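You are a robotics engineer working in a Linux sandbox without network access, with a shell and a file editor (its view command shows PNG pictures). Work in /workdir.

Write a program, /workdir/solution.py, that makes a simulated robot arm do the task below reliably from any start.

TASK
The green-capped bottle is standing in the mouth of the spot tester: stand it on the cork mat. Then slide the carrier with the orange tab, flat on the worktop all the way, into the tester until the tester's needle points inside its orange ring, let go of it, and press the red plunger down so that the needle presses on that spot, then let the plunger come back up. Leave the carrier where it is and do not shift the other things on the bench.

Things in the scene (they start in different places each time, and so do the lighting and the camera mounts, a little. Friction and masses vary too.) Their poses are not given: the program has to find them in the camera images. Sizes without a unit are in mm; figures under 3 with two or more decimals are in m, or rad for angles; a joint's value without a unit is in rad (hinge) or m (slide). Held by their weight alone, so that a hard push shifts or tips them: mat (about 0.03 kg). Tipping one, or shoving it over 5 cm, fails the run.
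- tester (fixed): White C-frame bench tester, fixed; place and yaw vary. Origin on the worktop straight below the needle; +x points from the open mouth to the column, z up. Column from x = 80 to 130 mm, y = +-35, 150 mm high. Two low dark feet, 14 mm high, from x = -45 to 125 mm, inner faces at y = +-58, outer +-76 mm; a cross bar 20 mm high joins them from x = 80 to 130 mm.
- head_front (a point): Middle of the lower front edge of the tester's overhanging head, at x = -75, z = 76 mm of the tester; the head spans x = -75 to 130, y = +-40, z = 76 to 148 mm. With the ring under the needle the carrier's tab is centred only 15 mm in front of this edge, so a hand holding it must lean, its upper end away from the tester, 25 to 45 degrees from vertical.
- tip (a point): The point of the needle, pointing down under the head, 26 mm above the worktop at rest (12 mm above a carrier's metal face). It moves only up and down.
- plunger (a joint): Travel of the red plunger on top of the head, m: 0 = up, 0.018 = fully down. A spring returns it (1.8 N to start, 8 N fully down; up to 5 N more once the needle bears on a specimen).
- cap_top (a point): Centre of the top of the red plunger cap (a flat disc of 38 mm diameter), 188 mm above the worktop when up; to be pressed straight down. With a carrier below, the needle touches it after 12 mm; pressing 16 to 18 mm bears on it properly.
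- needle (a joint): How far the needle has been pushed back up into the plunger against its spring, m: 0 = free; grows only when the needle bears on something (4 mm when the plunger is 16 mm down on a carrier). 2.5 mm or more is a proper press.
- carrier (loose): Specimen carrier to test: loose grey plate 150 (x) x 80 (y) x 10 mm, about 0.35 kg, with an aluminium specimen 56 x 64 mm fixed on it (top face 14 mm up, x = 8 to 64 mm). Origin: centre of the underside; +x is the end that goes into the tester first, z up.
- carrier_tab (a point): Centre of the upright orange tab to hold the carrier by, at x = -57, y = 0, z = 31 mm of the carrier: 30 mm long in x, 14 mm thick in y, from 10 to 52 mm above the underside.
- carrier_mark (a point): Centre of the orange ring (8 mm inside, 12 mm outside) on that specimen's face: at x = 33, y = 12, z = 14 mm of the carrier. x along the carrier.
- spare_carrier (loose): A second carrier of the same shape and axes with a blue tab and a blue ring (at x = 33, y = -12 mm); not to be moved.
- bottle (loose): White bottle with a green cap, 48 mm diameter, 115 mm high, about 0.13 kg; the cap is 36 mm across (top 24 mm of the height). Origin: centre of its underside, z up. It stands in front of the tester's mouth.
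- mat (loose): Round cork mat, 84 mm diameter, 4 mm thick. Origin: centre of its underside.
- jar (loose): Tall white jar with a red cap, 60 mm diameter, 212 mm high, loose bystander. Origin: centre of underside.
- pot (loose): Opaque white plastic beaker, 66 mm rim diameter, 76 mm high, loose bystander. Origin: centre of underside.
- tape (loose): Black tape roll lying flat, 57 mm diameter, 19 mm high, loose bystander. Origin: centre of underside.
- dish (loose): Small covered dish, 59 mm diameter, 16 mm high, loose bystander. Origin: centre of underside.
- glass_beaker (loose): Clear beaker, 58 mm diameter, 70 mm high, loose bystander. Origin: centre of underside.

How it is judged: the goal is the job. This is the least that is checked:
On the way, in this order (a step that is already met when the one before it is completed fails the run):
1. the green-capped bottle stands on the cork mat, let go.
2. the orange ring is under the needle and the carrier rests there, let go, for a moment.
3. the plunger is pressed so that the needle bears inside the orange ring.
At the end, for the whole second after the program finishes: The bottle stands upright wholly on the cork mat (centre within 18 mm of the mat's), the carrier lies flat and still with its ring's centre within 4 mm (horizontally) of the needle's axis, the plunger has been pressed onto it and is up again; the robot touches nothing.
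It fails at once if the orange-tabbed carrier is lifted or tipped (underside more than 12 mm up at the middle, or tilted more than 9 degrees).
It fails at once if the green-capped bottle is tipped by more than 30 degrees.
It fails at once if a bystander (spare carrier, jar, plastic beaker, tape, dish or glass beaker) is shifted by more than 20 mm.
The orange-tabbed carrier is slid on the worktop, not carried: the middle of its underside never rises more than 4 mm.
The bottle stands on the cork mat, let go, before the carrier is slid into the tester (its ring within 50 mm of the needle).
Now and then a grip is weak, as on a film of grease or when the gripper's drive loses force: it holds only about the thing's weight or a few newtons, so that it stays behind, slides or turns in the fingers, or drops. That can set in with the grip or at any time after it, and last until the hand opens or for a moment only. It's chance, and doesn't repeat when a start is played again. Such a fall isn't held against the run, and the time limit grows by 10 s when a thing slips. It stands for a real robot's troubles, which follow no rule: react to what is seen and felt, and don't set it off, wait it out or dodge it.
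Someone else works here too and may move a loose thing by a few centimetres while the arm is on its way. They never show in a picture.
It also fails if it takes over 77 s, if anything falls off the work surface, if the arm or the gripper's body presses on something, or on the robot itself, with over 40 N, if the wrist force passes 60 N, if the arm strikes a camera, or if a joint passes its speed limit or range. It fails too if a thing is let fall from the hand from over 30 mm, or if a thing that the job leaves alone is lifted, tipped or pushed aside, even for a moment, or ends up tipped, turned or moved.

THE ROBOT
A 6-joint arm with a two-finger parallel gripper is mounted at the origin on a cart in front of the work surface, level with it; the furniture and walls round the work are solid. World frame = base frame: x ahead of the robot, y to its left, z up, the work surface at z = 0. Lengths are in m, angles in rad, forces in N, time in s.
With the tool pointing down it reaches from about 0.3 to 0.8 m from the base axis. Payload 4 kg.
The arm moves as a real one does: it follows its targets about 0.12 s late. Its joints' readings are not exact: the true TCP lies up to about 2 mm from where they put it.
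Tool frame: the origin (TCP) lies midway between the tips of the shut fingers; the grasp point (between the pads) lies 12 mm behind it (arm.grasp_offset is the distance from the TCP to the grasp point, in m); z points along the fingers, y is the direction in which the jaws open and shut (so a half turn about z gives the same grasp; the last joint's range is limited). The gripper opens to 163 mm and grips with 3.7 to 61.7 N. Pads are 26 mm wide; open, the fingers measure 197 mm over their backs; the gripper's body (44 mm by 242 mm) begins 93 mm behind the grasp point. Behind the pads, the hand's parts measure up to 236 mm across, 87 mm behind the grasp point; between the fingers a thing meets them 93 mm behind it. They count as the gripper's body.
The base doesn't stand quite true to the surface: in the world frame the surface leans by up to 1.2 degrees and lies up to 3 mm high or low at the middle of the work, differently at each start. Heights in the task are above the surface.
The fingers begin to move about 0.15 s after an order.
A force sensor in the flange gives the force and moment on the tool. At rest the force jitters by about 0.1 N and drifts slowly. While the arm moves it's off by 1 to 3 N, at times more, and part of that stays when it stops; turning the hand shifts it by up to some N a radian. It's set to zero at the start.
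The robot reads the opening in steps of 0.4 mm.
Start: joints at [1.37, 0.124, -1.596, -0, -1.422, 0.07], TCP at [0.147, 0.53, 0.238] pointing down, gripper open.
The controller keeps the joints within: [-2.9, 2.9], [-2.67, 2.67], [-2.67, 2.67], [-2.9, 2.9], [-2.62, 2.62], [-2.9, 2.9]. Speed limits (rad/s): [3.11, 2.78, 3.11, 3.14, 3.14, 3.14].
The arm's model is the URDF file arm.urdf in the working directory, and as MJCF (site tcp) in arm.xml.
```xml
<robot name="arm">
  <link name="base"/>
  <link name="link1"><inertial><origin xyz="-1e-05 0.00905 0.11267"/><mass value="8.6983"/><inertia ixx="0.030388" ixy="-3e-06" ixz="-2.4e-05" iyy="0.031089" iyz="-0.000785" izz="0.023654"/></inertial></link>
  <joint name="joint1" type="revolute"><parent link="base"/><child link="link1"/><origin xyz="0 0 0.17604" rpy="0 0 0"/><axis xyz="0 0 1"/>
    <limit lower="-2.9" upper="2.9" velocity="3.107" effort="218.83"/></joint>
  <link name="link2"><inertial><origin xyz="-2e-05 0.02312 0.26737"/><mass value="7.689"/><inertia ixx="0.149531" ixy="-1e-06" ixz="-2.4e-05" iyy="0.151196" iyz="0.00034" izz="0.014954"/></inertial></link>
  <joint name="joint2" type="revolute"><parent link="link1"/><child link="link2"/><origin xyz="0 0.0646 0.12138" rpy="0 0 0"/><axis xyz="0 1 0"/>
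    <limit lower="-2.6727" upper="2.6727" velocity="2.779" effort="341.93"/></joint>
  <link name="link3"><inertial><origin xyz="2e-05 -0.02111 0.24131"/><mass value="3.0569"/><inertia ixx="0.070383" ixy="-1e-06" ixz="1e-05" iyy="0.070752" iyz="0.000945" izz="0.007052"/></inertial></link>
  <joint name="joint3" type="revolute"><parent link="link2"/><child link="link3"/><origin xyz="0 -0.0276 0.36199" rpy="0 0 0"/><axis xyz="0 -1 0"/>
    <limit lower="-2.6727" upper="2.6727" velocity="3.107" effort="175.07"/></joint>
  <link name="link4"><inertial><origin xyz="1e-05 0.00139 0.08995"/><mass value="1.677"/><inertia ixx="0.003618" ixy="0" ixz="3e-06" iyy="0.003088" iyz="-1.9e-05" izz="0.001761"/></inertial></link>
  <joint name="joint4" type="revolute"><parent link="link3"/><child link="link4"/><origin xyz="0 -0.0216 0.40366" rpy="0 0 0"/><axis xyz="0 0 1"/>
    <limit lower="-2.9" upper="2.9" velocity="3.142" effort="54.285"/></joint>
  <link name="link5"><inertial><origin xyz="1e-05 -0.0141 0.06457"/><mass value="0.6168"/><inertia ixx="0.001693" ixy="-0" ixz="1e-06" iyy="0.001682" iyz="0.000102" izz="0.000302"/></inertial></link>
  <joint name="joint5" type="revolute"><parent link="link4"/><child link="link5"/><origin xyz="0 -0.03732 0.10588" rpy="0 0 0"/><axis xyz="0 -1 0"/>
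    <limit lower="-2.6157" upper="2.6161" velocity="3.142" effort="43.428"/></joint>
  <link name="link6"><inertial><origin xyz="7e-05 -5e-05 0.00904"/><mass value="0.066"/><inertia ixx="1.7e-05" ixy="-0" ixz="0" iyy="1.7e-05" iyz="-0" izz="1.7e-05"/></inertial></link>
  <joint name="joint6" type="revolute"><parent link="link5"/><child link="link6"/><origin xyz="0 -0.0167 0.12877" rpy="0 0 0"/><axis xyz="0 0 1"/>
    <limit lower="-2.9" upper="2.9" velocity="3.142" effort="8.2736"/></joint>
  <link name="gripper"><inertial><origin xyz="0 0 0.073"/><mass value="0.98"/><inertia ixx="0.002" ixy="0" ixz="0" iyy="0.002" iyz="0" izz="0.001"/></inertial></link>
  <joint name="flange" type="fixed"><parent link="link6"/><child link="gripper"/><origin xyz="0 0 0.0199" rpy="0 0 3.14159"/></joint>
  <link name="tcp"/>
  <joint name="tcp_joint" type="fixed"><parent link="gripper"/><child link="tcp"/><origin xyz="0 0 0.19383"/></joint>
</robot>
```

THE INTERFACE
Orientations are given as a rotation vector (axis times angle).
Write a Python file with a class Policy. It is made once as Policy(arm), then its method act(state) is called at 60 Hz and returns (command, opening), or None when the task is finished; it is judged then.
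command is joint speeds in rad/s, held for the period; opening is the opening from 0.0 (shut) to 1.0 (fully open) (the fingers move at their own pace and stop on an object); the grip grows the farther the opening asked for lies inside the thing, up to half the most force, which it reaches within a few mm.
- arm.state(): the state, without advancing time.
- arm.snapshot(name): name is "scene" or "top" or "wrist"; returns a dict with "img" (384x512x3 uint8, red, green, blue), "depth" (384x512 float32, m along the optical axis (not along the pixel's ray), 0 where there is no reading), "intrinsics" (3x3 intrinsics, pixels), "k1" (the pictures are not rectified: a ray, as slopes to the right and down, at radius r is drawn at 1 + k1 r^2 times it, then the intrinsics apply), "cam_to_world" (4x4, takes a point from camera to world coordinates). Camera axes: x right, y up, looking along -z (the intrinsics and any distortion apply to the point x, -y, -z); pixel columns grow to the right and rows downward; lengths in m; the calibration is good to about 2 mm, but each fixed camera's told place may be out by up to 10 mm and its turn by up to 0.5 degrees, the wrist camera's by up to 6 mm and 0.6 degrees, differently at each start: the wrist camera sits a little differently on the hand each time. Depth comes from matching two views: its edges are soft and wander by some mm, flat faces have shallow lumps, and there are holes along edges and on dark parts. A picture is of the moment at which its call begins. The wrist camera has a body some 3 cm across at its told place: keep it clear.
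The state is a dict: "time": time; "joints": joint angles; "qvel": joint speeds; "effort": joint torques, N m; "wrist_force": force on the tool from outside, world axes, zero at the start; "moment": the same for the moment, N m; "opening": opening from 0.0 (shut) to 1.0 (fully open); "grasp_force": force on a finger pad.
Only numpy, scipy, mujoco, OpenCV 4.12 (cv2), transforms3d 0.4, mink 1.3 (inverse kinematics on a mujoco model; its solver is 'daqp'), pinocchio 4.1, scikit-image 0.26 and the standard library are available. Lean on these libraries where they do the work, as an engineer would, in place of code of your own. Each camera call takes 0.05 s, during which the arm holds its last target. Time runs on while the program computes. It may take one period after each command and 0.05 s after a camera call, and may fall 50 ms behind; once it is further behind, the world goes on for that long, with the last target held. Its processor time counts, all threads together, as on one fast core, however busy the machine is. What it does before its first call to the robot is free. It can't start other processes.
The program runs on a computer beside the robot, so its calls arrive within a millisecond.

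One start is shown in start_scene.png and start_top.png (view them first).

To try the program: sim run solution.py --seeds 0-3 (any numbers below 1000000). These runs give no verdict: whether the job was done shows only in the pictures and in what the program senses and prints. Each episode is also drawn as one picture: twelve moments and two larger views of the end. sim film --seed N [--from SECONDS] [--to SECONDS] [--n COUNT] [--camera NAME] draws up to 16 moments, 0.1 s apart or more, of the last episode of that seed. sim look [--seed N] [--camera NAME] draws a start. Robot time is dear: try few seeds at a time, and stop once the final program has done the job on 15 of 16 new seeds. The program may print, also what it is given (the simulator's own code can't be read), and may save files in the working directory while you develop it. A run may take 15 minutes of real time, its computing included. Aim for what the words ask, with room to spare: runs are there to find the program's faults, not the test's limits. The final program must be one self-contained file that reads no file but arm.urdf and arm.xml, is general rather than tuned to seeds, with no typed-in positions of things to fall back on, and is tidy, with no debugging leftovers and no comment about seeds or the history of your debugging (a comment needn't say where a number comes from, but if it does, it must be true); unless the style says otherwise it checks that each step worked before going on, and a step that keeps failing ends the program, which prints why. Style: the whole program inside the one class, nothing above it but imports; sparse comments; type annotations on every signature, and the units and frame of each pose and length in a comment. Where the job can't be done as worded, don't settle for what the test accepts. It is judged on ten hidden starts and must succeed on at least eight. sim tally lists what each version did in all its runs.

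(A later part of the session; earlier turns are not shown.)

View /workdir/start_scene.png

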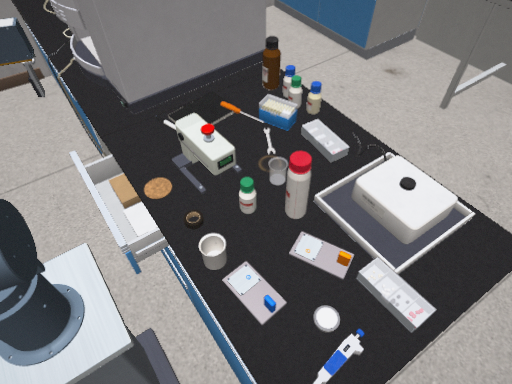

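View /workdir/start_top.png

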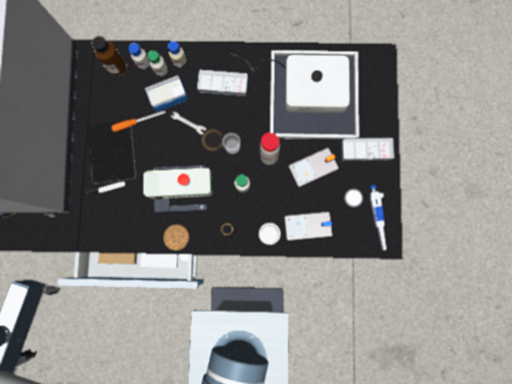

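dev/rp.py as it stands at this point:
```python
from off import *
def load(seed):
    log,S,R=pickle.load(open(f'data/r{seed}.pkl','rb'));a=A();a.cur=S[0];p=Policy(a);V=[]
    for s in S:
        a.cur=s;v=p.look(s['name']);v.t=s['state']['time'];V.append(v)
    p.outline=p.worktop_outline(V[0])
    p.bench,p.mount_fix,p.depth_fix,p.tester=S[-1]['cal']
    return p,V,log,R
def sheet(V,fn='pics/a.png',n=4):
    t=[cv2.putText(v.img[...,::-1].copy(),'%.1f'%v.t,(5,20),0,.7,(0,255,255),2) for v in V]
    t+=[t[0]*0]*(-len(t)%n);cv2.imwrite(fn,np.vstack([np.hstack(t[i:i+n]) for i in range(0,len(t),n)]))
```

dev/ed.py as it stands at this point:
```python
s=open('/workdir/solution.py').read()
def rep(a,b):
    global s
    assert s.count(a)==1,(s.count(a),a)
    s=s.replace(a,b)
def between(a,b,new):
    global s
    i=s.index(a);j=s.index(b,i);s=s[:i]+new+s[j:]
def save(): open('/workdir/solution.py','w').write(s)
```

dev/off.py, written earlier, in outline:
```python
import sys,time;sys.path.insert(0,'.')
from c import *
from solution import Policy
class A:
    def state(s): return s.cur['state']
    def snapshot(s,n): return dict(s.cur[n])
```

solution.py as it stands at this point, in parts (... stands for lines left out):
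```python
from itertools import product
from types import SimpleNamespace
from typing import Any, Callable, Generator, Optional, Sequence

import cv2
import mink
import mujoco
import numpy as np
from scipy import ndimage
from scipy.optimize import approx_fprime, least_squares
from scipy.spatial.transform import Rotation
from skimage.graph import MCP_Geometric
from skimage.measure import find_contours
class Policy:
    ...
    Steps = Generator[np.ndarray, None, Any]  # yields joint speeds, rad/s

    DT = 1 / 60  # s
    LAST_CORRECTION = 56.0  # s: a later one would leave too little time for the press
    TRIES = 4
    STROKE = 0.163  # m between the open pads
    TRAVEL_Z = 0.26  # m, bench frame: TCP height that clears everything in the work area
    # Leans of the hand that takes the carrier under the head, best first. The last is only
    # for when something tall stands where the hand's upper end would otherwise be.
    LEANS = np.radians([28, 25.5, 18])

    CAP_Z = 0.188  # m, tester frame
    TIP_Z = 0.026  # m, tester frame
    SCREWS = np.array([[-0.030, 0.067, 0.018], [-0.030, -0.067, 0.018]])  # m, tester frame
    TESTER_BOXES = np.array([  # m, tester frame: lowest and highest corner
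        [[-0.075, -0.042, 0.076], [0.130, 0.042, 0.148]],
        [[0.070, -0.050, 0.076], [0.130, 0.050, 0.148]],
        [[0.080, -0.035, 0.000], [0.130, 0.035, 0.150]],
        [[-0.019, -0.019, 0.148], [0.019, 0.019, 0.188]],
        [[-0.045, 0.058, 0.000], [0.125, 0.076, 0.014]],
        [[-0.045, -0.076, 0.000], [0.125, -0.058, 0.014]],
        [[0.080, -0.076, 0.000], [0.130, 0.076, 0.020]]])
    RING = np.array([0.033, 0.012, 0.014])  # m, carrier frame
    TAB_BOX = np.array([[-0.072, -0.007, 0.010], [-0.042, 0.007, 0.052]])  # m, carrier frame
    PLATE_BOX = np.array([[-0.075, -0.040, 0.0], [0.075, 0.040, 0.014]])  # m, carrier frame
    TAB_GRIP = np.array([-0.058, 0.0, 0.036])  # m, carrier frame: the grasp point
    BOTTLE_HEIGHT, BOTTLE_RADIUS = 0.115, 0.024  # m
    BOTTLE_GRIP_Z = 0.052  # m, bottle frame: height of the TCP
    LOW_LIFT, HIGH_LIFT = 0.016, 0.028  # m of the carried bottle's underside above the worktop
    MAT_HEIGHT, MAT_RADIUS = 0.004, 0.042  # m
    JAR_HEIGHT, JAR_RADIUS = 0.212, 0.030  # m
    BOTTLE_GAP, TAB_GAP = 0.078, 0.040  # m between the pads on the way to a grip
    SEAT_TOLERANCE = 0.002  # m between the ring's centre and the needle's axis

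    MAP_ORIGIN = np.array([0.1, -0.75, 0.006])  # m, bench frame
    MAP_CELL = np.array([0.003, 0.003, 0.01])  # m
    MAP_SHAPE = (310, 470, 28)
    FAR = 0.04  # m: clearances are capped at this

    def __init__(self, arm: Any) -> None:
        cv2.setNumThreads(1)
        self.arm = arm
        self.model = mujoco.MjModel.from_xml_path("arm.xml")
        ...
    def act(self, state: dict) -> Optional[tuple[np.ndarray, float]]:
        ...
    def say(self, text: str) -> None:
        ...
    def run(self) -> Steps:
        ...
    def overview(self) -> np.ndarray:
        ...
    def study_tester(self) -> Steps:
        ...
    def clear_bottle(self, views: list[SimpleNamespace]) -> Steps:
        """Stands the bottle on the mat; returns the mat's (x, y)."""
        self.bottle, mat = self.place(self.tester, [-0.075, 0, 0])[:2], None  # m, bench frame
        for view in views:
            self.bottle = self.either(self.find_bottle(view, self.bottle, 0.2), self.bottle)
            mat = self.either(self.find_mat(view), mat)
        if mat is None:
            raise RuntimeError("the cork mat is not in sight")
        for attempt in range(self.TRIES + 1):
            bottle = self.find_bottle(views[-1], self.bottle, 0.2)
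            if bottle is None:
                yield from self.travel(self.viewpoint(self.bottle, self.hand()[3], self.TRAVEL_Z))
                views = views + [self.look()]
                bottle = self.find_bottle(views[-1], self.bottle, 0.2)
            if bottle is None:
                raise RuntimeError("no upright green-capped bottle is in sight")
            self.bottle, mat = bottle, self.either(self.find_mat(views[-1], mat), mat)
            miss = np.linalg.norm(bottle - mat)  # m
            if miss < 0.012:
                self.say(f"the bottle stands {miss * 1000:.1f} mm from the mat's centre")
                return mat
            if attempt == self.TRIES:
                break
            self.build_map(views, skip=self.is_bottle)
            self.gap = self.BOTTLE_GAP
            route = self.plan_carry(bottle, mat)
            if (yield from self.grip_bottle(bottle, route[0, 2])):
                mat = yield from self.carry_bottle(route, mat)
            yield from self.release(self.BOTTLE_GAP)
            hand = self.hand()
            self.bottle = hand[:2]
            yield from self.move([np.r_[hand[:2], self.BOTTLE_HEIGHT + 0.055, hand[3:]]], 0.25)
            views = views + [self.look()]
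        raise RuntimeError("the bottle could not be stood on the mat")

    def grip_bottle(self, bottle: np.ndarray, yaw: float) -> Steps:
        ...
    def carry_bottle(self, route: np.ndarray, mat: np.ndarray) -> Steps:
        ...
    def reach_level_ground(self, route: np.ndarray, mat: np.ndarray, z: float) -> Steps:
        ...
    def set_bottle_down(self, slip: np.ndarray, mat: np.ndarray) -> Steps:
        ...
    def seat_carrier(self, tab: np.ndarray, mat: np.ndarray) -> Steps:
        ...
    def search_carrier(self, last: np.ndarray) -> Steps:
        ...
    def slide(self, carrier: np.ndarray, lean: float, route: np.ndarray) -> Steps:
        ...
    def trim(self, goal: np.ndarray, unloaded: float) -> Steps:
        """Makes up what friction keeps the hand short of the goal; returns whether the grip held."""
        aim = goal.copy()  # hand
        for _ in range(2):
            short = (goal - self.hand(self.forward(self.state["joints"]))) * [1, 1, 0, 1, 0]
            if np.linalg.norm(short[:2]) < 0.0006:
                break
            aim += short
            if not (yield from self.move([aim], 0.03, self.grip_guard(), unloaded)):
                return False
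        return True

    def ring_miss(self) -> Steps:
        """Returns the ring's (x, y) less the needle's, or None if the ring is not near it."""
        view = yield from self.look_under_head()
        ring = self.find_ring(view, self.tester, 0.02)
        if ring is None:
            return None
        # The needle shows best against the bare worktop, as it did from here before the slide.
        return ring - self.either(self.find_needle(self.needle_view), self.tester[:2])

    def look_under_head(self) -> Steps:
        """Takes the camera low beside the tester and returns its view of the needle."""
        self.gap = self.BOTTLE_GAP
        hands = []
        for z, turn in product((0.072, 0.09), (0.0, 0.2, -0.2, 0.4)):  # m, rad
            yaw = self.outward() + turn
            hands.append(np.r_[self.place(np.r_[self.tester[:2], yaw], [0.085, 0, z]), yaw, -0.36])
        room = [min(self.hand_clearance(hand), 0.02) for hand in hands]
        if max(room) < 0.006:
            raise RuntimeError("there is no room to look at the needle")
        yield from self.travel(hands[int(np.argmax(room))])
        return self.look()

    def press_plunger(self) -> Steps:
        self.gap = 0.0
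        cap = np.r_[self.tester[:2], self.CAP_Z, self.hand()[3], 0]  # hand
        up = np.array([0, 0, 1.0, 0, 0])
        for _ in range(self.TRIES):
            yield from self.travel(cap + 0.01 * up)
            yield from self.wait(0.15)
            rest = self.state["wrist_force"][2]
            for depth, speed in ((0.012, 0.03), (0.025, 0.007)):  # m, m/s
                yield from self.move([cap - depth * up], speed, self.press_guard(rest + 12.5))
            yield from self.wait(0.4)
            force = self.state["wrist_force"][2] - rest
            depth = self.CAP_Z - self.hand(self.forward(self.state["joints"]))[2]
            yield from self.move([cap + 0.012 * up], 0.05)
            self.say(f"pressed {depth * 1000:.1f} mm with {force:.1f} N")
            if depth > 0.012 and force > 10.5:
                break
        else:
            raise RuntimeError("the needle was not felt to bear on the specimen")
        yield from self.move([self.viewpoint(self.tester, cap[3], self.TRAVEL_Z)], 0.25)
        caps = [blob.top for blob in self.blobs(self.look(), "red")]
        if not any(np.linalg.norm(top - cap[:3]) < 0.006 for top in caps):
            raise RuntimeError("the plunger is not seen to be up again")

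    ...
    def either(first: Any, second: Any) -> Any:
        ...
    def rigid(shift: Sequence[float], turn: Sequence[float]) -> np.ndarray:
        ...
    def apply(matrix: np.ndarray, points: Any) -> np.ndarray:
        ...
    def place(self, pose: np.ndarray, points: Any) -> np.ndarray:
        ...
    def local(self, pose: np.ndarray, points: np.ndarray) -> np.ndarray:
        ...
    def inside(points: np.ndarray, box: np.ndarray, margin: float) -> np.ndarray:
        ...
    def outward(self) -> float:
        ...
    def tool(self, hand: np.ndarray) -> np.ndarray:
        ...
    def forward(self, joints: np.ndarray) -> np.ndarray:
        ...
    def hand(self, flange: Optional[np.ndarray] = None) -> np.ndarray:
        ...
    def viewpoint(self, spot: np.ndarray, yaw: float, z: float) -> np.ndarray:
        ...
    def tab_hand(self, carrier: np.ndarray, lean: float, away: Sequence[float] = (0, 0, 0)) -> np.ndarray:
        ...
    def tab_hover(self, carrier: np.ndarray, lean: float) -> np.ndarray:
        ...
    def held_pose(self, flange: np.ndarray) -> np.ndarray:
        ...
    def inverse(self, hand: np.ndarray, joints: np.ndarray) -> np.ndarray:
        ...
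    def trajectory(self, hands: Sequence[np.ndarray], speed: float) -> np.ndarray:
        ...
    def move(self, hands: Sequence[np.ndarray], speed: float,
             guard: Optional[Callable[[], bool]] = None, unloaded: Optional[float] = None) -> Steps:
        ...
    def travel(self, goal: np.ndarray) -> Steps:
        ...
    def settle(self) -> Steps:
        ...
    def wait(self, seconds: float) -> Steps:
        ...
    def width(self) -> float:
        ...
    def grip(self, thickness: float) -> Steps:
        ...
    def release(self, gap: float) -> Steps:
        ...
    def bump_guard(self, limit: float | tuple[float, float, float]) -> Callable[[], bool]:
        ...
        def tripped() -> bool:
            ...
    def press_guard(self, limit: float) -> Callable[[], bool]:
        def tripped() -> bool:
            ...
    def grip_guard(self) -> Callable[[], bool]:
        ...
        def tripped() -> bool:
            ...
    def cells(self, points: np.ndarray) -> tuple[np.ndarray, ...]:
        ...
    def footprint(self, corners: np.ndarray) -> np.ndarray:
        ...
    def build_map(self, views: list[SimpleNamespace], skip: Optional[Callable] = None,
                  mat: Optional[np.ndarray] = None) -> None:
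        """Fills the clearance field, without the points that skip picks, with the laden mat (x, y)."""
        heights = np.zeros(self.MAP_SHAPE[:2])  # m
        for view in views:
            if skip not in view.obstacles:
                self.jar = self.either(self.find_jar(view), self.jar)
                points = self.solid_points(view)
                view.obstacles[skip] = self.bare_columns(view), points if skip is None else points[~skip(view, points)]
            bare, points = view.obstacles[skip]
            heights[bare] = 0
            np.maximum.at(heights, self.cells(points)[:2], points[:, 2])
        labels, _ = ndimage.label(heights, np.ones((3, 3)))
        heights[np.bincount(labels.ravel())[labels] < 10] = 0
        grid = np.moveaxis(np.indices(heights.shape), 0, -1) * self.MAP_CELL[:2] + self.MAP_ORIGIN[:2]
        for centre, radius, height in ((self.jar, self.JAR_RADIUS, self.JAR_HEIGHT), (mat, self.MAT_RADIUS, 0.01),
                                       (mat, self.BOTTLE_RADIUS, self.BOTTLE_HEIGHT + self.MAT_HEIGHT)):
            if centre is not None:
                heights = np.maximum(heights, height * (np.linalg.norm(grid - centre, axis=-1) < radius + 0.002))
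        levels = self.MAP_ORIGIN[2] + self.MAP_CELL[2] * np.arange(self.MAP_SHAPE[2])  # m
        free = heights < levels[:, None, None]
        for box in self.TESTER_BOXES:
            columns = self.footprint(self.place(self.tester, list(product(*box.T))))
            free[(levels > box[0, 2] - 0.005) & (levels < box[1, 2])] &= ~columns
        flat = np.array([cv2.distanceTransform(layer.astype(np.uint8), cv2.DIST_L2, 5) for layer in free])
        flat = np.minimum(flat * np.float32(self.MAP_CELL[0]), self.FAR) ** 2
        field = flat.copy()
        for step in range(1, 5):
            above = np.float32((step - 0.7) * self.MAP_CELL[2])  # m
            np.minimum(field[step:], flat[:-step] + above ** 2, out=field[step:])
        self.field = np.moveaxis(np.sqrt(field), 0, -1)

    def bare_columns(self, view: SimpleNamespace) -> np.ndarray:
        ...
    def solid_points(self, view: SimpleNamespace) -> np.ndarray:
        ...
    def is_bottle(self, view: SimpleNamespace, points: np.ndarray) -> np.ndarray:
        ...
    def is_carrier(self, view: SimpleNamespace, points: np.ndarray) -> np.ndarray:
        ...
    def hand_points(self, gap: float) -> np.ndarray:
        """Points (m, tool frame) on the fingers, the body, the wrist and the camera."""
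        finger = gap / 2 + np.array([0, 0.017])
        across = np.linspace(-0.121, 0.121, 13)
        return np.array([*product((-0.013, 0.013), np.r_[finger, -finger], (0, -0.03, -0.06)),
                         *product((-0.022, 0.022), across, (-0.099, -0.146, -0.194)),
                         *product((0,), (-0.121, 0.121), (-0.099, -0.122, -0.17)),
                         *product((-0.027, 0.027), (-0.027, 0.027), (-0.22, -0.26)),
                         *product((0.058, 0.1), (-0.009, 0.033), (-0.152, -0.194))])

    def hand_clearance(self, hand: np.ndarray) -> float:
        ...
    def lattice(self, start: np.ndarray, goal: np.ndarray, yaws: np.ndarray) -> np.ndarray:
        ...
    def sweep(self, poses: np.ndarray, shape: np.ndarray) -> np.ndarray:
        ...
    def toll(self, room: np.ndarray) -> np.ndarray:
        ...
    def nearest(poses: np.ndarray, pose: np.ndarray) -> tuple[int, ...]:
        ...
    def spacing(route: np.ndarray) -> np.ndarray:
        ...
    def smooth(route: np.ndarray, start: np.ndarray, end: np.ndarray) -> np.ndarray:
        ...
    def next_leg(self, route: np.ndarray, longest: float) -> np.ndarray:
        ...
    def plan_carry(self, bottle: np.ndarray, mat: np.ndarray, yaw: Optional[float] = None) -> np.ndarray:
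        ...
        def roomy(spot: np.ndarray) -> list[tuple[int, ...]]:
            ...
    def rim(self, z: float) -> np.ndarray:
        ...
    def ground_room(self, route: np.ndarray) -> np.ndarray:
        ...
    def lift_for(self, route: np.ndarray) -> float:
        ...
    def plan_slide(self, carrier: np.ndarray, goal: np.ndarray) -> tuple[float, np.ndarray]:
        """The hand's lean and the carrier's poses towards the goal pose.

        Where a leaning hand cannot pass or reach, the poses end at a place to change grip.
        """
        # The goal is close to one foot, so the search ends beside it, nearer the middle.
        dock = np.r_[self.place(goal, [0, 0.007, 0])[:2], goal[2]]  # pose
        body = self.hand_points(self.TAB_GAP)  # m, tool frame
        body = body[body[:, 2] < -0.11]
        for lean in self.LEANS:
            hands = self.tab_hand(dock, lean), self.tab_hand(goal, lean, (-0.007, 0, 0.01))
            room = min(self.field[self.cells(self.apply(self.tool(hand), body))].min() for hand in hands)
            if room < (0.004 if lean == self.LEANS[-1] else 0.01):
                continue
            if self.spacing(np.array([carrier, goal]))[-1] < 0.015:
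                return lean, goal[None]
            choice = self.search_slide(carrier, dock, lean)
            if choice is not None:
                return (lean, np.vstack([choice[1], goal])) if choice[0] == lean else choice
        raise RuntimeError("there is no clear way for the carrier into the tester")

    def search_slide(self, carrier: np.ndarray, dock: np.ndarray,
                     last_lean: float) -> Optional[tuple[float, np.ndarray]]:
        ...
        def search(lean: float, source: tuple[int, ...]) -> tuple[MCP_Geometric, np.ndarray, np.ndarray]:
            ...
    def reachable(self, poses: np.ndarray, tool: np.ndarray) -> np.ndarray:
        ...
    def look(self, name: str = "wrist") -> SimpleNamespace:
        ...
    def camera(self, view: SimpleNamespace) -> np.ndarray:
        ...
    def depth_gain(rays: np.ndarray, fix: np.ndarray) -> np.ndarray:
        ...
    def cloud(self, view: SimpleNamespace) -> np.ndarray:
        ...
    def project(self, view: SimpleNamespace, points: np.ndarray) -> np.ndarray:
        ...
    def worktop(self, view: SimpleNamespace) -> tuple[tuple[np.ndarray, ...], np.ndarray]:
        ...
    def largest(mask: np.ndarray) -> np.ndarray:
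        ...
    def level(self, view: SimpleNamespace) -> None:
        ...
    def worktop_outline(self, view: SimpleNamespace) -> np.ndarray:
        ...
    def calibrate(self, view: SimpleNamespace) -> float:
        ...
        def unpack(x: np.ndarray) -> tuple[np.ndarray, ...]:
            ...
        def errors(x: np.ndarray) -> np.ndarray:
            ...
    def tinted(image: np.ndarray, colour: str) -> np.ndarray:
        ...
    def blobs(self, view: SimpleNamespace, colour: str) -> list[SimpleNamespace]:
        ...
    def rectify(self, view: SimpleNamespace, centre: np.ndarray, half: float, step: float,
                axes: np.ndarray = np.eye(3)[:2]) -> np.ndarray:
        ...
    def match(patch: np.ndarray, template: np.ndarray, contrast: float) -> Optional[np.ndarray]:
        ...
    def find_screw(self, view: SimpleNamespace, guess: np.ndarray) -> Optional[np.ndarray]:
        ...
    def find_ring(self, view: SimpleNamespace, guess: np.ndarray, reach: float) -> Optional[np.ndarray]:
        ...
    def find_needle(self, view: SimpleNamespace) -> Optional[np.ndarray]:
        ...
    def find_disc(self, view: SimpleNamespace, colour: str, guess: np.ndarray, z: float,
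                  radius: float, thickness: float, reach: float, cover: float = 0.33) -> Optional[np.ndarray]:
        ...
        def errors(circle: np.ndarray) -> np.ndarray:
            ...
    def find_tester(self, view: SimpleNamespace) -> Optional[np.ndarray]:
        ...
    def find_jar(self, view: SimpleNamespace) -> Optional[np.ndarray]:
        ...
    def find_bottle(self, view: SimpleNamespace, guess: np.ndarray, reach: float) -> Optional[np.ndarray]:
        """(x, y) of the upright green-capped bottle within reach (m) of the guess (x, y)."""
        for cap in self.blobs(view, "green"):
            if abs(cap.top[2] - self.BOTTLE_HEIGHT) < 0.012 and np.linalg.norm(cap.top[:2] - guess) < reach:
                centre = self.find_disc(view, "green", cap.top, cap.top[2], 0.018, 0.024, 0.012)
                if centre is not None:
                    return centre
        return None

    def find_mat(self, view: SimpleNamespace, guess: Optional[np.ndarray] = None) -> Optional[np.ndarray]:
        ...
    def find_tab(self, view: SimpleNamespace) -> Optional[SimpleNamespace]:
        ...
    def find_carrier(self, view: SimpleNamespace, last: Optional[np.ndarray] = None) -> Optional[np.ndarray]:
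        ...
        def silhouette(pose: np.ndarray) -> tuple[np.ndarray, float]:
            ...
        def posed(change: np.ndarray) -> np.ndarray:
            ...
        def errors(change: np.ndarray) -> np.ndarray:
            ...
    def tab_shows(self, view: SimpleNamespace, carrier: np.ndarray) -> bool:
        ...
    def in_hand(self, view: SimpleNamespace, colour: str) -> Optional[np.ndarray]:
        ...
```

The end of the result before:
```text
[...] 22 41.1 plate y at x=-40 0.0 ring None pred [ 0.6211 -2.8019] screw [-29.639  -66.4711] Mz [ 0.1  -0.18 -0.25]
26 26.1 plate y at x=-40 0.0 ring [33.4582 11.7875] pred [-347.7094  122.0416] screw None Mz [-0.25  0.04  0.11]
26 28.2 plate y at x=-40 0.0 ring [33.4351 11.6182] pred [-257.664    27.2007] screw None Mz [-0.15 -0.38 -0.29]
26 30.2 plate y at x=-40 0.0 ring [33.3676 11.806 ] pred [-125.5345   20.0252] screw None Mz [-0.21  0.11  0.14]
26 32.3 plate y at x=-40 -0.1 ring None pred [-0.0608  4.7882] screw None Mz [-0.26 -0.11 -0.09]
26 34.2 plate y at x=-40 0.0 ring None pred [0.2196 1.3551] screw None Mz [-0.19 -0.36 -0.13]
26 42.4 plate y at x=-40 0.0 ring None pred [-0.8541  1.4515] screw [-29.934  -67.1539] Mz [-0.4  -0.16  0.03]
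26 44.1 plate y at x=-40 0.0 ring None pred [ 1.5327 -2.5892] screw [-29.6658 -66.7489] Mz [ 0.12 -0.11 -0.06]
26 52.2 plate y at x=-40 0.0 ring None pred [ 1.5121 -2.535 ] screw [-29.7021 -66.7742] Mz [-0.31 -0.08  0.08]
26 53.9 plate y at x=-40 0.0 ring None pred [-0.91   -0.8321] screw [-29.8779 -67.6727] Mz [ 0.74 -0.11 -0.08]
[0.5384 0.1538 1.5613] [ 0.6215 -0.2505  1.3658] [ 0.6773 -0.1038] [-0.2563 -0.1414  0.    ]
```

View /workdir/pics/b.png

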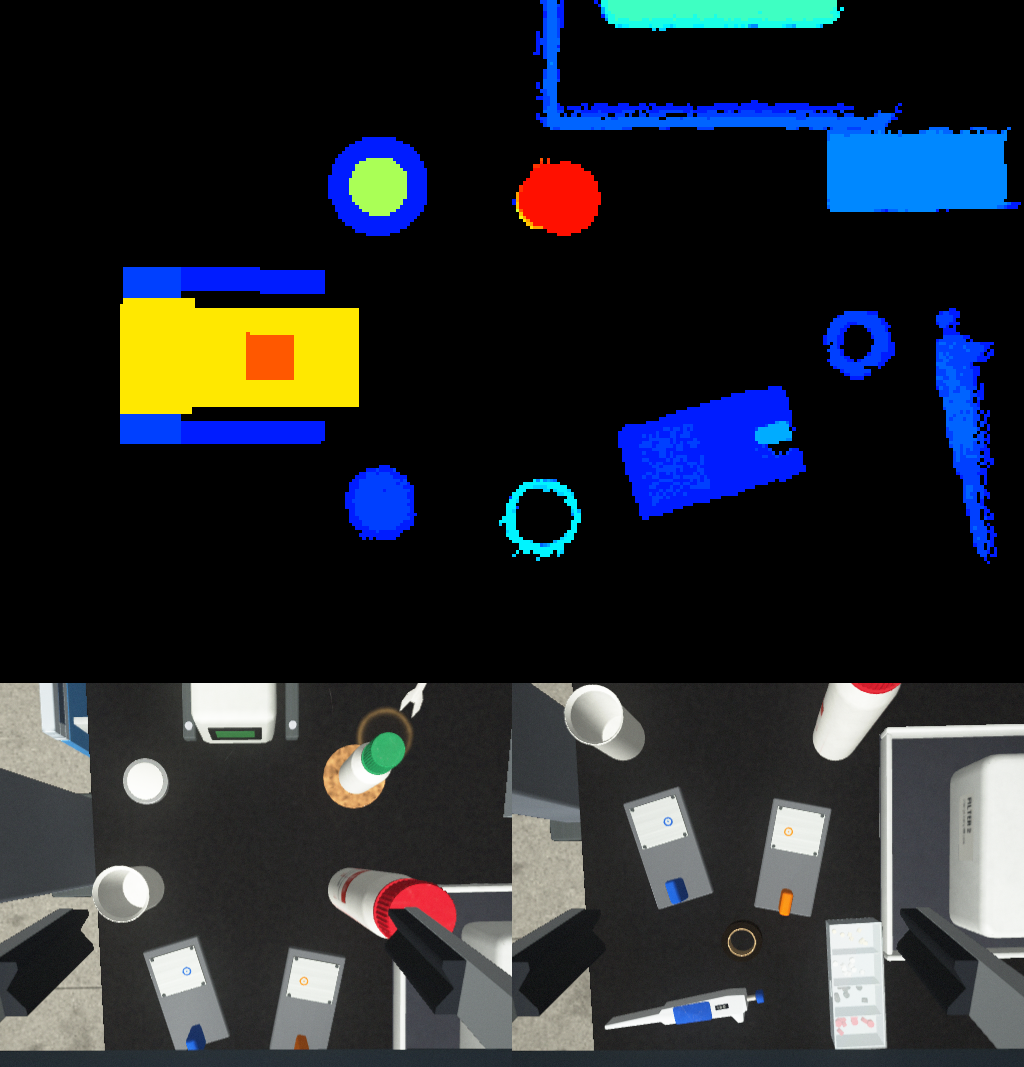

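```bash
cd /workdir; cat > dev/t7.py <<'E'
from rp import *
Z=[]
for s in (21,22,23,24,25,26,27):
    p,V,log,R=load(s);y=p.tester[2];ax=np.array([[np.cos(y),np.sin(y),0],[-np.sin(y),np.cos(y),0]])
    L=lambda x:None if x is None else (p.local(p.tester,np.r_[x,0])[:2]*1000).round(1)
    v=[v for v in V[20:] if p.find_ring(v,p.tester,.02) is not None][0];r=p.find_ring(v,p.tester,.02)
    im=p.rectify(v,np.r_[r,.014],.06,.0002,ax);row=im[340:360].mean((0,2));g=np.convolve(np.gradient(row),np.hanning(7),'same')
    print(s,'ring',L(r),'spec edges (expect -44,20)',(60+g[60:100].argmax()-300)*.2,(385+g[385:415].argmin()-300)*.2,'screw pre/now',L(p.find_screw(V[2],p.place(p.tester,p.SCREWS[1]))),L(p.find_screw(v,p.place(p.tester,p.SCREWS[1]))),'needle',L(p.find_needle(V[2])))
    if s in (22,23,26):
        cv2.rectangle(im,(80,175),(400,455),(255,0,0));n=[]
        for w in (V[2],v):
            q=p.rectify(w,np.r_[p.tester[:2],.026],.015,.0001,np.array([[0,0,-1],ax[0]]));cv2.drawMarker(q,(150,150),(255,0,0),0,200);n.append(q)
        Z.append(np.vstack([im,np.hstack(n)[:,:601]]))
cv2.imwrite('pics/a.png',np.hstack(Z)[...,::-1])
E
python dev/t7.py
```

View /workdir/pics/a.png

```text
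21 ring [0.2 1.3] spec edges (expect -44,20) -45.800000000000004 21.200000000000003 screw pre/now [-29.9 -67.2] [-29.9 -66.5] needle [-0.1  0.1]
22 ring [-0.3  2.5] spec edges (expect -44,20) -45.0 20.6 screw pre/now [-29.9 -67.1] [-29.9 -66.3] needle [-0.1  0.1]
23 ring [-0.9  2. ] spec edges (expect -44,20) -45.400000000000006 20.0 screw pre/now [-30.  -67.2] [-30.2 -66.5] needle [ 0.1 -0.5]
24 ring [-1.   1.1] spec edges (expect -44,20) -45.2 22.0 screw pre/now [-30.  -67.4] [-30.  -66.4] needle [-0.   0.5]
25 ring [0.4 1.8] spec edges (expect -44,20) -47.6 19.400000000000002 screw pre/now [-30.  -67.3] [-30.1 -67. ] needle [-0.   0.5]
26 ring [-0.8  2.8] spec edges (expect -44,20) -45.800000000000004 21.0 screw pre/now [-30.  -67.9] [-30.  -66.9] needle [-0.1 -0.1]
27 ring [-0.7  1.3] spec edges (expect -44,20) -45.800000000000004 21.200000000000003 screw pre/now None [-29.8 -66.4] needle [-0.1 -0.1]
```

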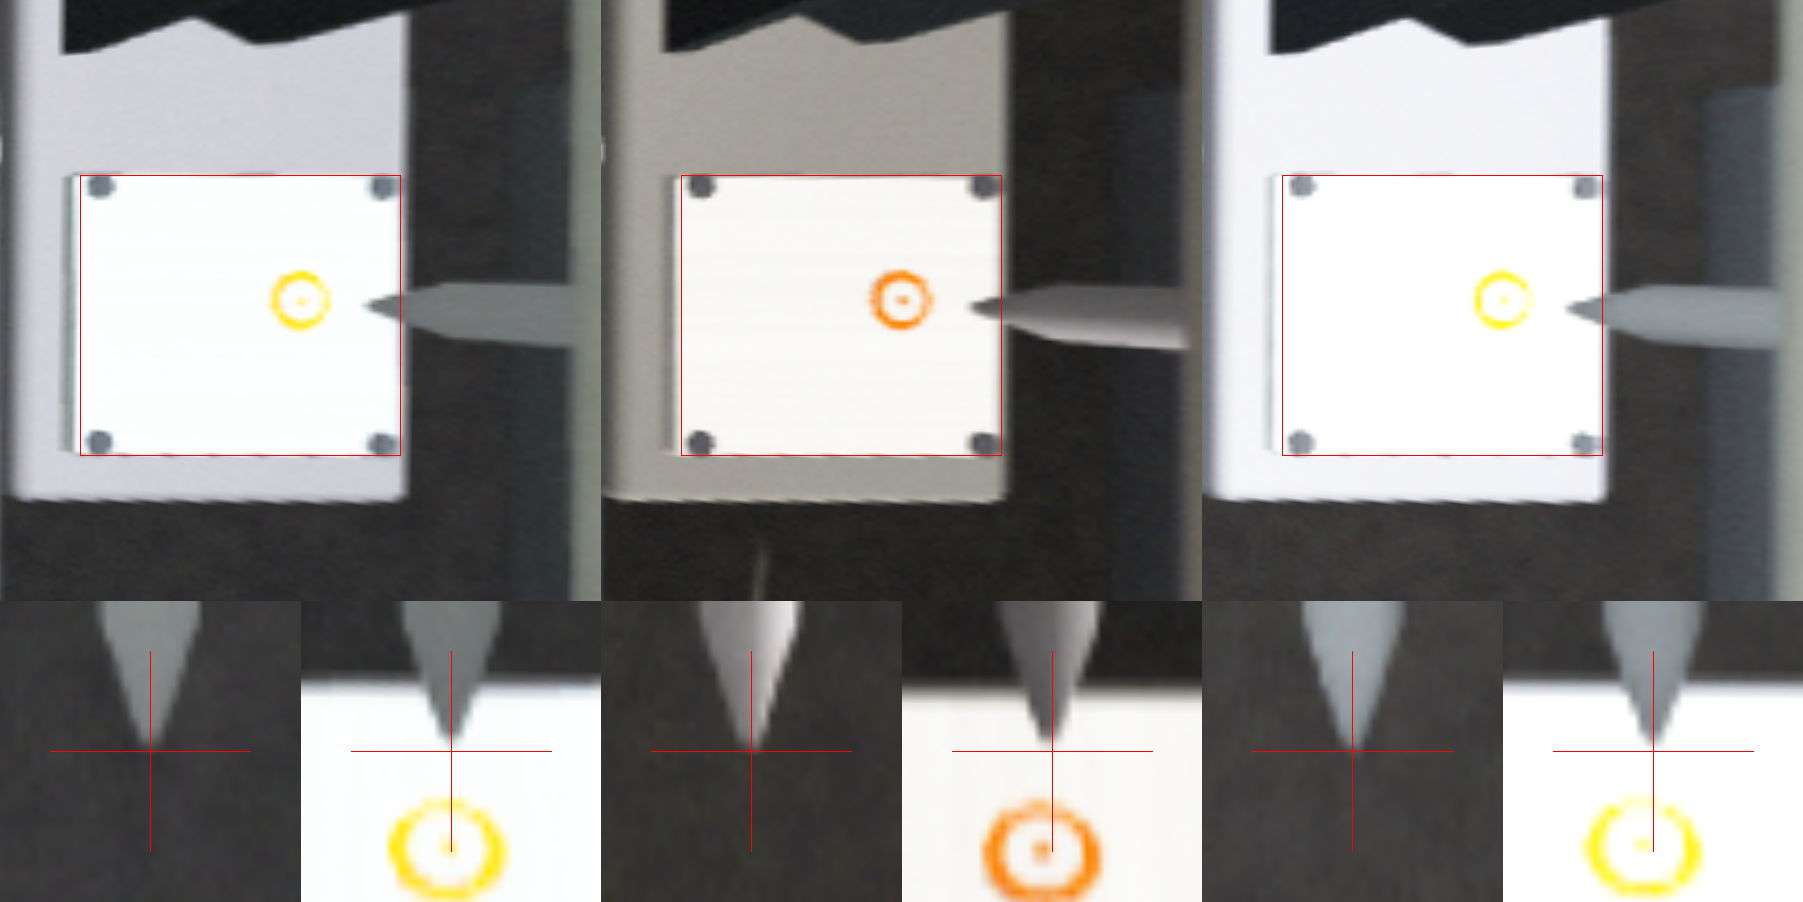

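```bash
cd /workdir; cat > dev/e5.py <<'E'
from ed import *
between("        # The needle shows best","    def look_under_head",'''        # The needle shows best against the bare worktop, as it did from here before the slide.
        # The screw on the near foot ties that picture to this one.
        needle = self.either(self.find_needle(self.needle_view), self.tester[:2])  # m, bench frame
        screws = self.place(self.tester, self.SCREWS)  # m, bench frame
        screw = screws[np.linalg.norm(screws - self.hand()[:3], axis=1).argmin()]
        before, now = self.find_screw(self.needle_view, screw), self.find_screw(view, screw)
        if before is not None and now is not None and np.linalg.norm(now - before) < 0.002:
            needle = needle + now - before
        return ring - needle

''')
between("        self.gap = self.BOTTLE_GAP\n        hands = []","    def press_plunger",'''        options = []
        for self.gap, z, turn in product((0.11, 0.078), (0.072, 0.09), (0.0, 0.2, -0.2, 0.4)):  # m, m, rad
            yaw = self.outward() + turn
            hand = np.r_[self.place(np.r_[self.tester[:2], yaw], [0.085, 0, z]), yaw, -0.36]
            options.append((min(self.hand_clearance(hand), 0.02), self.gap, hand))
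        room, self.gap, hand = max(options, key=itemgetter(0))
        if room < 0.006:
            raise RuntimeError("there is no room to look at the needle")
        yield from self.travel(hand)
        return self.look()

''')
rep("from types import","from operator import itemgetter\nfrom types import")
rep("            aim += short\n","            aim += 0.7 * short\n")
between("    # Leans of the hand that takes","\n    CAP_Z",'''    # Grips for taking the carrier under the head, best first: lean (degrees) and height of the grasp
    # point (m, carrier frame). The steep ones are only for when something tall is in the hand's way.
    GRIPS = ((28, 0.040), (25.5, 0.040), (25.5, 0.049), (18, 0.049), (11, 0.049))
''')
rep("[-0.058, 0.0, 0.036]","[-0.058, 0.0, 0.040]")
rep("""        body = body[body[:, 2] < -0.11]
        for lean in self.LEANS:
""","""        body = body[body[:, 2] < -0.1]
        for margin, (degrees, height) in product((0.009, 0.004), self.GRIPS):  # m
            lean, self.pinch[2] = np.radians(degrees), height
""")
rep("room < (0.004 if lean == self.LEANS[-1] else 0.01):","room < margin:")
rep("""*product((-0.022, 0.022), across, (-0.099, -0.146, -0.194)),
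                         *product((0,), (-0.121, 0.121), (-0.099, -0.122, -0.17)),""",
"""*product((-0.02, 0.02), (-gap / 2 - 0.037, 0, gap / 2 + 0.037), (-0.099,)),
                         *product((-0.022, 0.022), across, (-0.105, -0.15, -0.194)),
                         *product((0,), (-0.121, 0.121), (-0.105, -0.127, -0.172)),""")
rep("np.array([0.1, -0.75, 0.006])","np.array([0.08, -0.7, 0.006])")
rep("[0.003, 0.003, 0.01]","[0.003, 0.003, 0.005]")
rep("(310, 470, 28)","(310, 430, 52)")
rep("""        for step in range(1, 5):
            above = np.float32((step - 0.7)""","""        for step in (1, 2, 3, 4, 6, 8):
            above = np.float32((step - 0.6)""")
rep("""(mat, self.BOTTLE_RADIUS, self.BOTTLE_HEIGHT + self.MAT_HEIGHT)):""","""(mat, self.BOTTLE_RADIUS, self.BOTTLE_HEIGHT - self.LID_HEIGHT),
                                       (mat, self.LID_RADIUS, self.BOTTLE_HEIGHT + self.MAT_HEIGHT)):""")
rep("    BOTTLE_GRIP_Z = ","    LID_HEIGHT, LID_RADIUS = 0.024, 0.018  # m: the bottle's green cap\n    BOTTLE_GRIP_Z = ")
rep("cap.top[2], 0.018, 0.024, 0.012)","cap.top[2], self.LID_RADIUS, self.LID_HEIGHT, 0.012)")
save()
E
python dev/e5.py
cat > dev/fuzz.py <<'E'
# planner stress test on synthetic layouts
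from off import *
from types import SimpleNamespace as NS
a=A();a.cur=pickle.load(open('data/s0.pkl','rb'));p=Policy(a);p.overview();p.outline=p.outline.astype(float)
G=np.moveaxis(np.indices(p.MAP_SHAPE[:2]),0,-1).reshape(-1,2)*.003+p.MAP_ORIGIN[:2]
def disc(c,r,h): k=np.linalg.norm(G-c,axis=1)<r+.003;return np.c_[G[k],np.full(k.sum(),h)]
def box(q,lo,hi,h): L=p.local(q,np.c_[G,0*G[:,0]])[:,:2];k=((L>np.array(lo)-.003)&(L<np.array(hi)+.003)).all(1);return np.c_[G[k],np.full(k.sum(),h)]
car=lambda q:np.vstack([box(q,(-.075,-.04),(.075,.04),.014),box(q,(-.072,-.007),(-.042,.007),.052)])
p.find_jar=lambda v:None;p.solid_points=lambda v:v.P;p.bare_columns=lambda v:np.zeros(p.MAP_SHAPE[:2],bool)
q0=p.target.copy()
def go(hs,sp):
    tr=p.trajectory(hs,sp);p.target=tr[-1];return min(p.hand_clearance(p.hand(p.forward(q))) for q in tr[::3])
def mv(hs,sp,*k): C.append(go(hs,sp));yield 0
p.move=mv;p.look=lambda:None
for s in range(int(sys.argv[1]),int(sys.argv[2])):
    r=np.random.default_rng(s);U=r.uniform;J=lambda x,y,d=.013:np.array([x,y])+U(-d,d,2)
    while 1:
        p.tester=np.array([U(.52,.562),U(.128,.185),U(1.37,1.77)]);b=p.place(p.tester,[U(-.175,-.145),U(-.02,.02),0])[:2]
        p.jar,pot=r.permutation([J(.40,-.092),J(.68,-.088)]);mat,gl=r.permutation([J(.385,.235,.016),J(.71,.038)]);d1=J(.42,.045)
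        if U()<.6: t=U(0,6.3);mat=mat+U(.015,.04)*np.array([np.cos(t),np.sin(t)])
        c,sp=r.permutation([np.r_[J(.45,-.232,.021),U(1.12,2.02)],np.r_[J(.628,-.232,.021),U(1.12,2.02)]])
        rest=[disc(pot,.033,.076),disc(gl,.029,.07),disc(d1,.03,.019),disc(J(.55,-.375),.03,.019),box(np.zeros(3),(.735,-.4),(1,-.09),.03),box(np.zeros(3),(.67,-.51),(.74,-.335),.04)]
        from scipy.spatial import cKDTree
        if cKDTree(np.vstack(rest+[car(sp),disc(p.jar,.03,.2)])[:,:2]).query(car(c)[:,:2])[0].min()>.001 and np.linalg.norm(b-d1)>.06:break
    msg='';C=[];p.pinch=p.TAB_GRIP.copy();t0=time.process_time()
    try:
        p.target=q0;p.gap=.078;p.build_map([NS(P=np.vstack(rest+[car(sp),car(c),disc(b,.024,.115)]),obstacles={})])
        list(p.travel(p.viewpoint(p.place(p.tester,[-.04,0,0]),p.outward(),.3)));list(p.look_under_head());p.gap=.163;list(p.travel(p.viewpoint(p.place(p.tester,[-.11,0,0]),p.tester[2],.29)))
        p.gap=.078;p.build_map([NS(P=np.vstack(rest+[car(sp),car(c)]),obstacles={})]);rt=p.plan_carry(b,mat);z=p.BOTTLE_GRIP_Z;l=p.lift_for(rt);msg+=f'carry {p.spacing(rt)[-1]:.2f} '
        list(p.travel(np.r_[b,.14,rt[0,2],0]));C.append(go([np.r_[b,z,rt[0,2],0]],.1));C.append(go([np.r_[q[:2],z+l,q[2],0] for q in rt]+[np.r_[mat,z,rt[-1,2],0]],.14));go([np.r_[mat,.17,rt[-1,2],0]],.2)
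        p.build_map([NS(P=np.vstack(rest+[car(sp)]),obstacles={})],mat=mat);p.gap=.163;list(p.travel(p.viewpoint(c,p.tester[2],.28)))
        g=np.r_[p.place(p.tester,-p.RING)[:2],p.tester[2]];p.gap=.04
        for k in range(4):
            t1=time.process_time();l,rt=p.plan_slide(c,g);msg+=f'| {np.degrees(l):.0f} z{p.pinch[2]} len {p.spacing(rt)[-1]:.2f} t{time.process_time()-t1:.1f} '
            list(p.travel(p.tab_hover(c,l)));C.append(go([p.tab_hand(c,l)],.1));C.append(go([p.tab_hand(q,l) for q in rt],.1));c=rt[-1];C.append(go([p.tab_hover(c,l)],.1))
            E=np.array([(x,y,0) for x in np.linspace(-.075,.075,30) for y in np.linspace(-.04,.04,9)]);msg+='pl%.0f '%(1e3*min(p.field[p.cells(p.place(q,E))].min() for q in rt[:-1] if len(rt)>1))
            if np.allclose(c,g):break
        else: msg+='LOOP'
        list(p.look_under_head());p.gap=0
    except RuntimeError as e: msg+='FAIL '+str(e)+f' jar {p.local(p.tester,np.r_[p.jar,0])} mat {p.local(p.tester,np.r_[mat,0])} c {c}'
    print(s,'min %.0f@%d'%(min(C)*1e3,np.argmin(C)),msg,flush=True)
E
for i in 0 1 2 3; do OMP_NUM_THREADS=1 python dev/fuzz.py $((i*25)) $((i*25+25)) > dev/f$i.txt 2>&1 & done; wait; cat dev/f?.txt
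```

```text
0 min 3@9 carry 0.28 | 28 z0.04 len 0.41 t0.1 pl6 
1 min 8@10 carry 0.17 | 28 z0.04 len 0.41 t0.0 pl12 
2 min 9@10 carry 0.18 | 28 z0.04 len 0.37 t0.0 pl12 
3 min 8@10 carry 0.14 | 18 z0.049 len 0.43 t0.1 pl12 
4 min 3@12 carry 0.36 | 0 z0.049 len 0.40 t0.2 pl9 | 26 z0.049 len 0.04 t0.1 pl9 
5 min 9@10 carry 0.35 | 28 z0.04 len 0.46 t0.1 pl10 
6 min 9@10 carry 0.23 | 18 z0.049 len 0.39 t0.0 pl12 
7 min 9@10 carry 0.31 | 28 z0.04 len 0.46 t0.0 pl12 
8 min 9@10 carry 0.26 | 28 z0.04 len 0.46 t0.1 pl12 
9 min 9@10 carry 0.15 | 18 z0.049 len 0.40 t0.0 pl12 
10 min 0@12 carry 0.36 | 11 z0.04 len 0.35 t0.1 pl9 | 26 z0.04 len 0.04 t0.1 pl9 
11 min 9@10 carry 0.18 | 28 z0.04 len 0.44 t0.1 pl10 
12 min 9@10 carry 0.21 | 28 z0.04 len 0.45 t0.0 pl12 
13 min 4@12 carry 0.38 | 11 z0.04 len 0.43 t0.1 pl12 | 28 z0.04 len 0.04 t0.0 pl10 
14 min 3@9 carry 0.31 | 28 z0.04 len 0.42 t0.1 pl9 
15 min 9@10 carry 0.33 | 28 z0.04 len 0.42 t0.0 pl12 
16 min 8@10 carry 0.31 | 28 z0.04 len 0.41 t0.1 pl9 
17 min 9@14 carry 0.36 | 0 z0.04 len 0.10 t0.1 pl32 | 28 z0.04 len 0.27 t0.0 pl12 
18 min 9@10 carry 0.29 | 28 z0.04 len 0.41 t0.0 pl12 
19 min 4@9 carry 0.30 | 28 z0.04 len 0.42 t0.1 pl12 
20 min 9@10 carry 0.20 | 28 z0.04 len 0.40 t0.0 pl12 
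21 min 0@12 carry 0.20 | 0 z0.04 len 0.42 t0.1 pl12 | 26 z0.04 len 0.04 t0.1 pl10 
22 min 7@14 carry 0.24 | 0 z0.049 len 0.38 t0.2 pl10 | 18 z0.049 len 0.05 t0.1 pl12 
23 min 9@10 carry 0.26 | 26 z0.04 len 0.44 t0.0 pl12 
24 min 4@9 carry 0.36 | 26 z0.04 len 0.43 t0.1 pl12 
25 min 3@9 carry 0.34 | 18 z0.049 len 0.38 t0.1 pl6 
26 min 9@10 carry 0.24 | 18 z0.049 len 0.39 t0.0 pl12 
27 min 7@10 carry 0.28 | 18 z0.049 len 0.45 t0.0 pl3 
28 min 9@10 carry 0.10 | 18 z0.049 len 0.45 t0.1 pl12 
29 min 9@10 carry 0.33 | 28 z0.04 len 0.42 t0.1 pl12 
30 min 3@12 carry 0.23 | 11 z0.04 len 0.42 t0.1 pl11 | 28 z0.04 len 0.04 t0.0 pl9 
31 min 9@10 carry 0.38 | 28 z0.04 len 0.36 t0.0 pl12 
32 min 9@10 carry 0.23 | 28 z0.04 len 0.47 t0.0 pl12 
33 min 3@9 carry 0.34 | 28 z0.04 len 0.43 t0.1 pl10 
34 min 3@9 carry 0.21 | 28 z0.04 len 0.42 t0.1 pl6 
35 min 8@10 carry 0.34 | 28 z0.04 len 0.39 t0.0 pl11 
36 min 7@10 carry 0.17 | 26 z0.049 len 0.38 t0.0 pl12 
37 min 4@9 carry 0.27 | 28 z0.04 len 0.42 t0.1 pl9 
38 min 7@10 carry 0.33 | 28 z0.04 len 0.37 t0.0 pl12 
39 min 8@9 carry 0.23 | 28 z0.04 len 0.39 t0.0 pl9 
40 min 6@12 carry 0.16 | 11 z0.04 len 0.41 t0.1 pl10 | 28 z0.04 len 0.04 t0.0 pl12 
41 min 9@10 carry 0.18 | 28 z0.04 len 0.40 t0.0 pl12 
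42 min 3@9 carry 0.39 | 28 z0.04 len 0.42 t0.1 pl6 
43 min 3@9 carry 0.23 | 26 z0.04 len 0.39 t0.1 pl9 
44 min 3@9 carry 0.35 | 28 z0.04 len 0.39 t0.1 pl8 
45 min 8@9 carry 0.34 | 28 z0.04 len 0.42 t0.1 pl9 
46 min 6@10 carry 0.22 | 11 z0.049 len 0.38 t0.1 pl12 
47 min 9@10 carry 0.26 | 28 z0.04 len 0.41 t0.0 pl12 
48 min 9@10 carry 0.18 | 28 z0.04 len 0.40 t0.1 pl12 
49 min 9@10 carry 0.23 | 28 z0.04 len 0.40 t0.0 pl12 
50 min 9@10 carry 0.30 | 28 z0.04 len 0.44 t0.1 pl12 
51 min 9@10 carry 0.18 | 18 z0.049 len 0.38 t0.1 pl12 
52 min 9@10 carry 0.14 | 26 z0.049 len 0.42 t0.0 pl12 
53 min 3@9 carry 0.19 | 28 z0.04 len 0.44 t0.0 pl7 
54 min 0@9 carry 0.19 | 28 z0.04 len 0.42 t0.1 pl6 
55 min 8@10 carry 0.32 | 28 z0.04 len 0.43 t0.0 pl12 
56 min 9@10 carry 0.41 | 28 z0.04 len 0.37 t0.0 pl11 
57 min 3@9 carry 0.39 | 28 z0.04 len 0.42 t0.1 pl9 
58 min 8@10 carry 0.26 | 28 z0.04 len 0.43 t0.1 pl12 
59 min 9@10 carry 0.31 | 28 z0.04 len 0.43 t0.0 pl12 
60 min 9@10 carry 0.25 | 28 z0.04 len 0.37 t0.0 pl12 
61 min 9@10 carry 0.29 | 28 z0.04 len 0.45 t0.0 pl12 
62 min 6@10 carry 0.15 | 18 z0.049 len 0.42 t0.1 pl12 
63 min 8@10 carry 0.20 | 28 z0.04 len 0.45 t0.0 pl12 
64 min 8@10 carry 0.25 | 28 z0.04 len 0.41 t0.0 pl12 
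65 min 7@9 carry 0.27 | 28 z0.04 len 0.44 t0.0 pl10 
66 min 8@10 carry 0.31 | 28 z0.04 len 0.45 t0.1 pl12 
67 min 8@9 carry 0.20 | 28 z0.04 len 0.40 t0.1 pl12 
68 min 9@10 carry 0.31 | 28 z0.04 len 0.43 t0.0 pl12 
69 min 6@9 carry 0.17 | 28 z0.04 len 0.40 t0.1 pl8 
70 min 9@10 carry 0.28 | 28 z0.04 len 0.41 t0.1 pl12 
71 min 6@13 carry 0.17 | 11 z0.04 len 0.10 t0.1 pl26 | 28 z0.04 len 0.32 t0.1 pl9 
72 min 6@10 carry 0.20 | 11 z0.049 len 0.36 t0.1 pl12 
73 min 8@10 carry 0.18 | 28 z0.04 len 0.38 t0.0 pl9 
74 min 0@9 carry 0.17 | 28 z0.04 len 0.41 t0.1 pl9 
75 min 6@10 carry 0.19 | 18 z0.049 len 0.39 t0.1 pl11 
76 min 9@10 carry 0.35 | 28 z0.04 len 0.42 t0.1 pl12 
77 min 10@10 carry 0.32 | 26 z0.04 len 0.40 t0.1 pl12 
78 min 9@10 carry 0.18 | 28 z0.04 len 0.46 t0.0 pl12 
79 min 2@20 carry 0.42 | 0 z0.049 len 0.39 t0.2 pl12 | 11 z0.049 len 0.01 t0.1 pl8 | 11 z0.04 len 0.01 t0.1 pl3 | 26 z0.04 len 0.04 t0.1 pl0 
80 min 8@10 carry 0.17 | 28 z0.04 len 0.37 t0.0 pl12 
81 min 0@9 carry 0.16 | 28 z0.04 len 0.41 t0.1 pl6 
82 min 9@10 carry 0.28 | 28 z0.04 len 0.48 t0.0 pl12 
83 min 6@10 carry 0.36 | 18 z0.049 len 0.39 t0.0 pl9 
84 min 7@9 carry 0.34 | 28 z0.04 len 0.46 t0.0 pl11 
85 min 7@9 carry 0.31 | 28 z0.04 len 0.38 t0.1 pl8 
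86 min 3@9 carry 0.16 | 26 z0.04 len 0.41 t0.1 pl6 
87 min 8@10 carry 0.28 | 28 z0.04 len 0.43 t0.0 pl12 
88 min 9@10 carry 0.18 | 28 z0.04 len 0.40 t0.0 pl12 
89 min 9@9 carry 0.17 | 28 z0.04 len 0.44 t0.1 pl12 
90 min 9@10 carry 0.19 | 28 z0.04 len 0.41 t0.1 pl12 
91 min 9@14 carry 0.31 | 0 z0.04 len 0.09 t0.1 pl26 | 28 z0.04 len 0.35 t0.0 pl12 
92 min 6@9 carry 0.21 | 28 z0.04 len 0.42 t0.1 pl8 
93 min 3@9 carry 0.38 | 26 z0.04 len 0.43 t0.1 pl11 
94 min 9@10 carry 0.34 | 28 z0.04 len 0.42 t0.0 pl12 
95 min 9@10 carry 0.32 | 28 z0.04 len 0.40 t0.0 pl12 
96 min 9@10 carry 0.18 | 28 z0.04 len 0.38 t0.0 pl12 
97 min 9@10 carry 0.36 | 28 z0.04 len 0.43 t0.1 pl12 
98 min 7@10 carry 0.16 | 28 z0.04 len 0.44 t0.0 pl12 
99 min 9@10 carry 0.29 | 28 z0.04 len 0.39 t0.1 pl12
```

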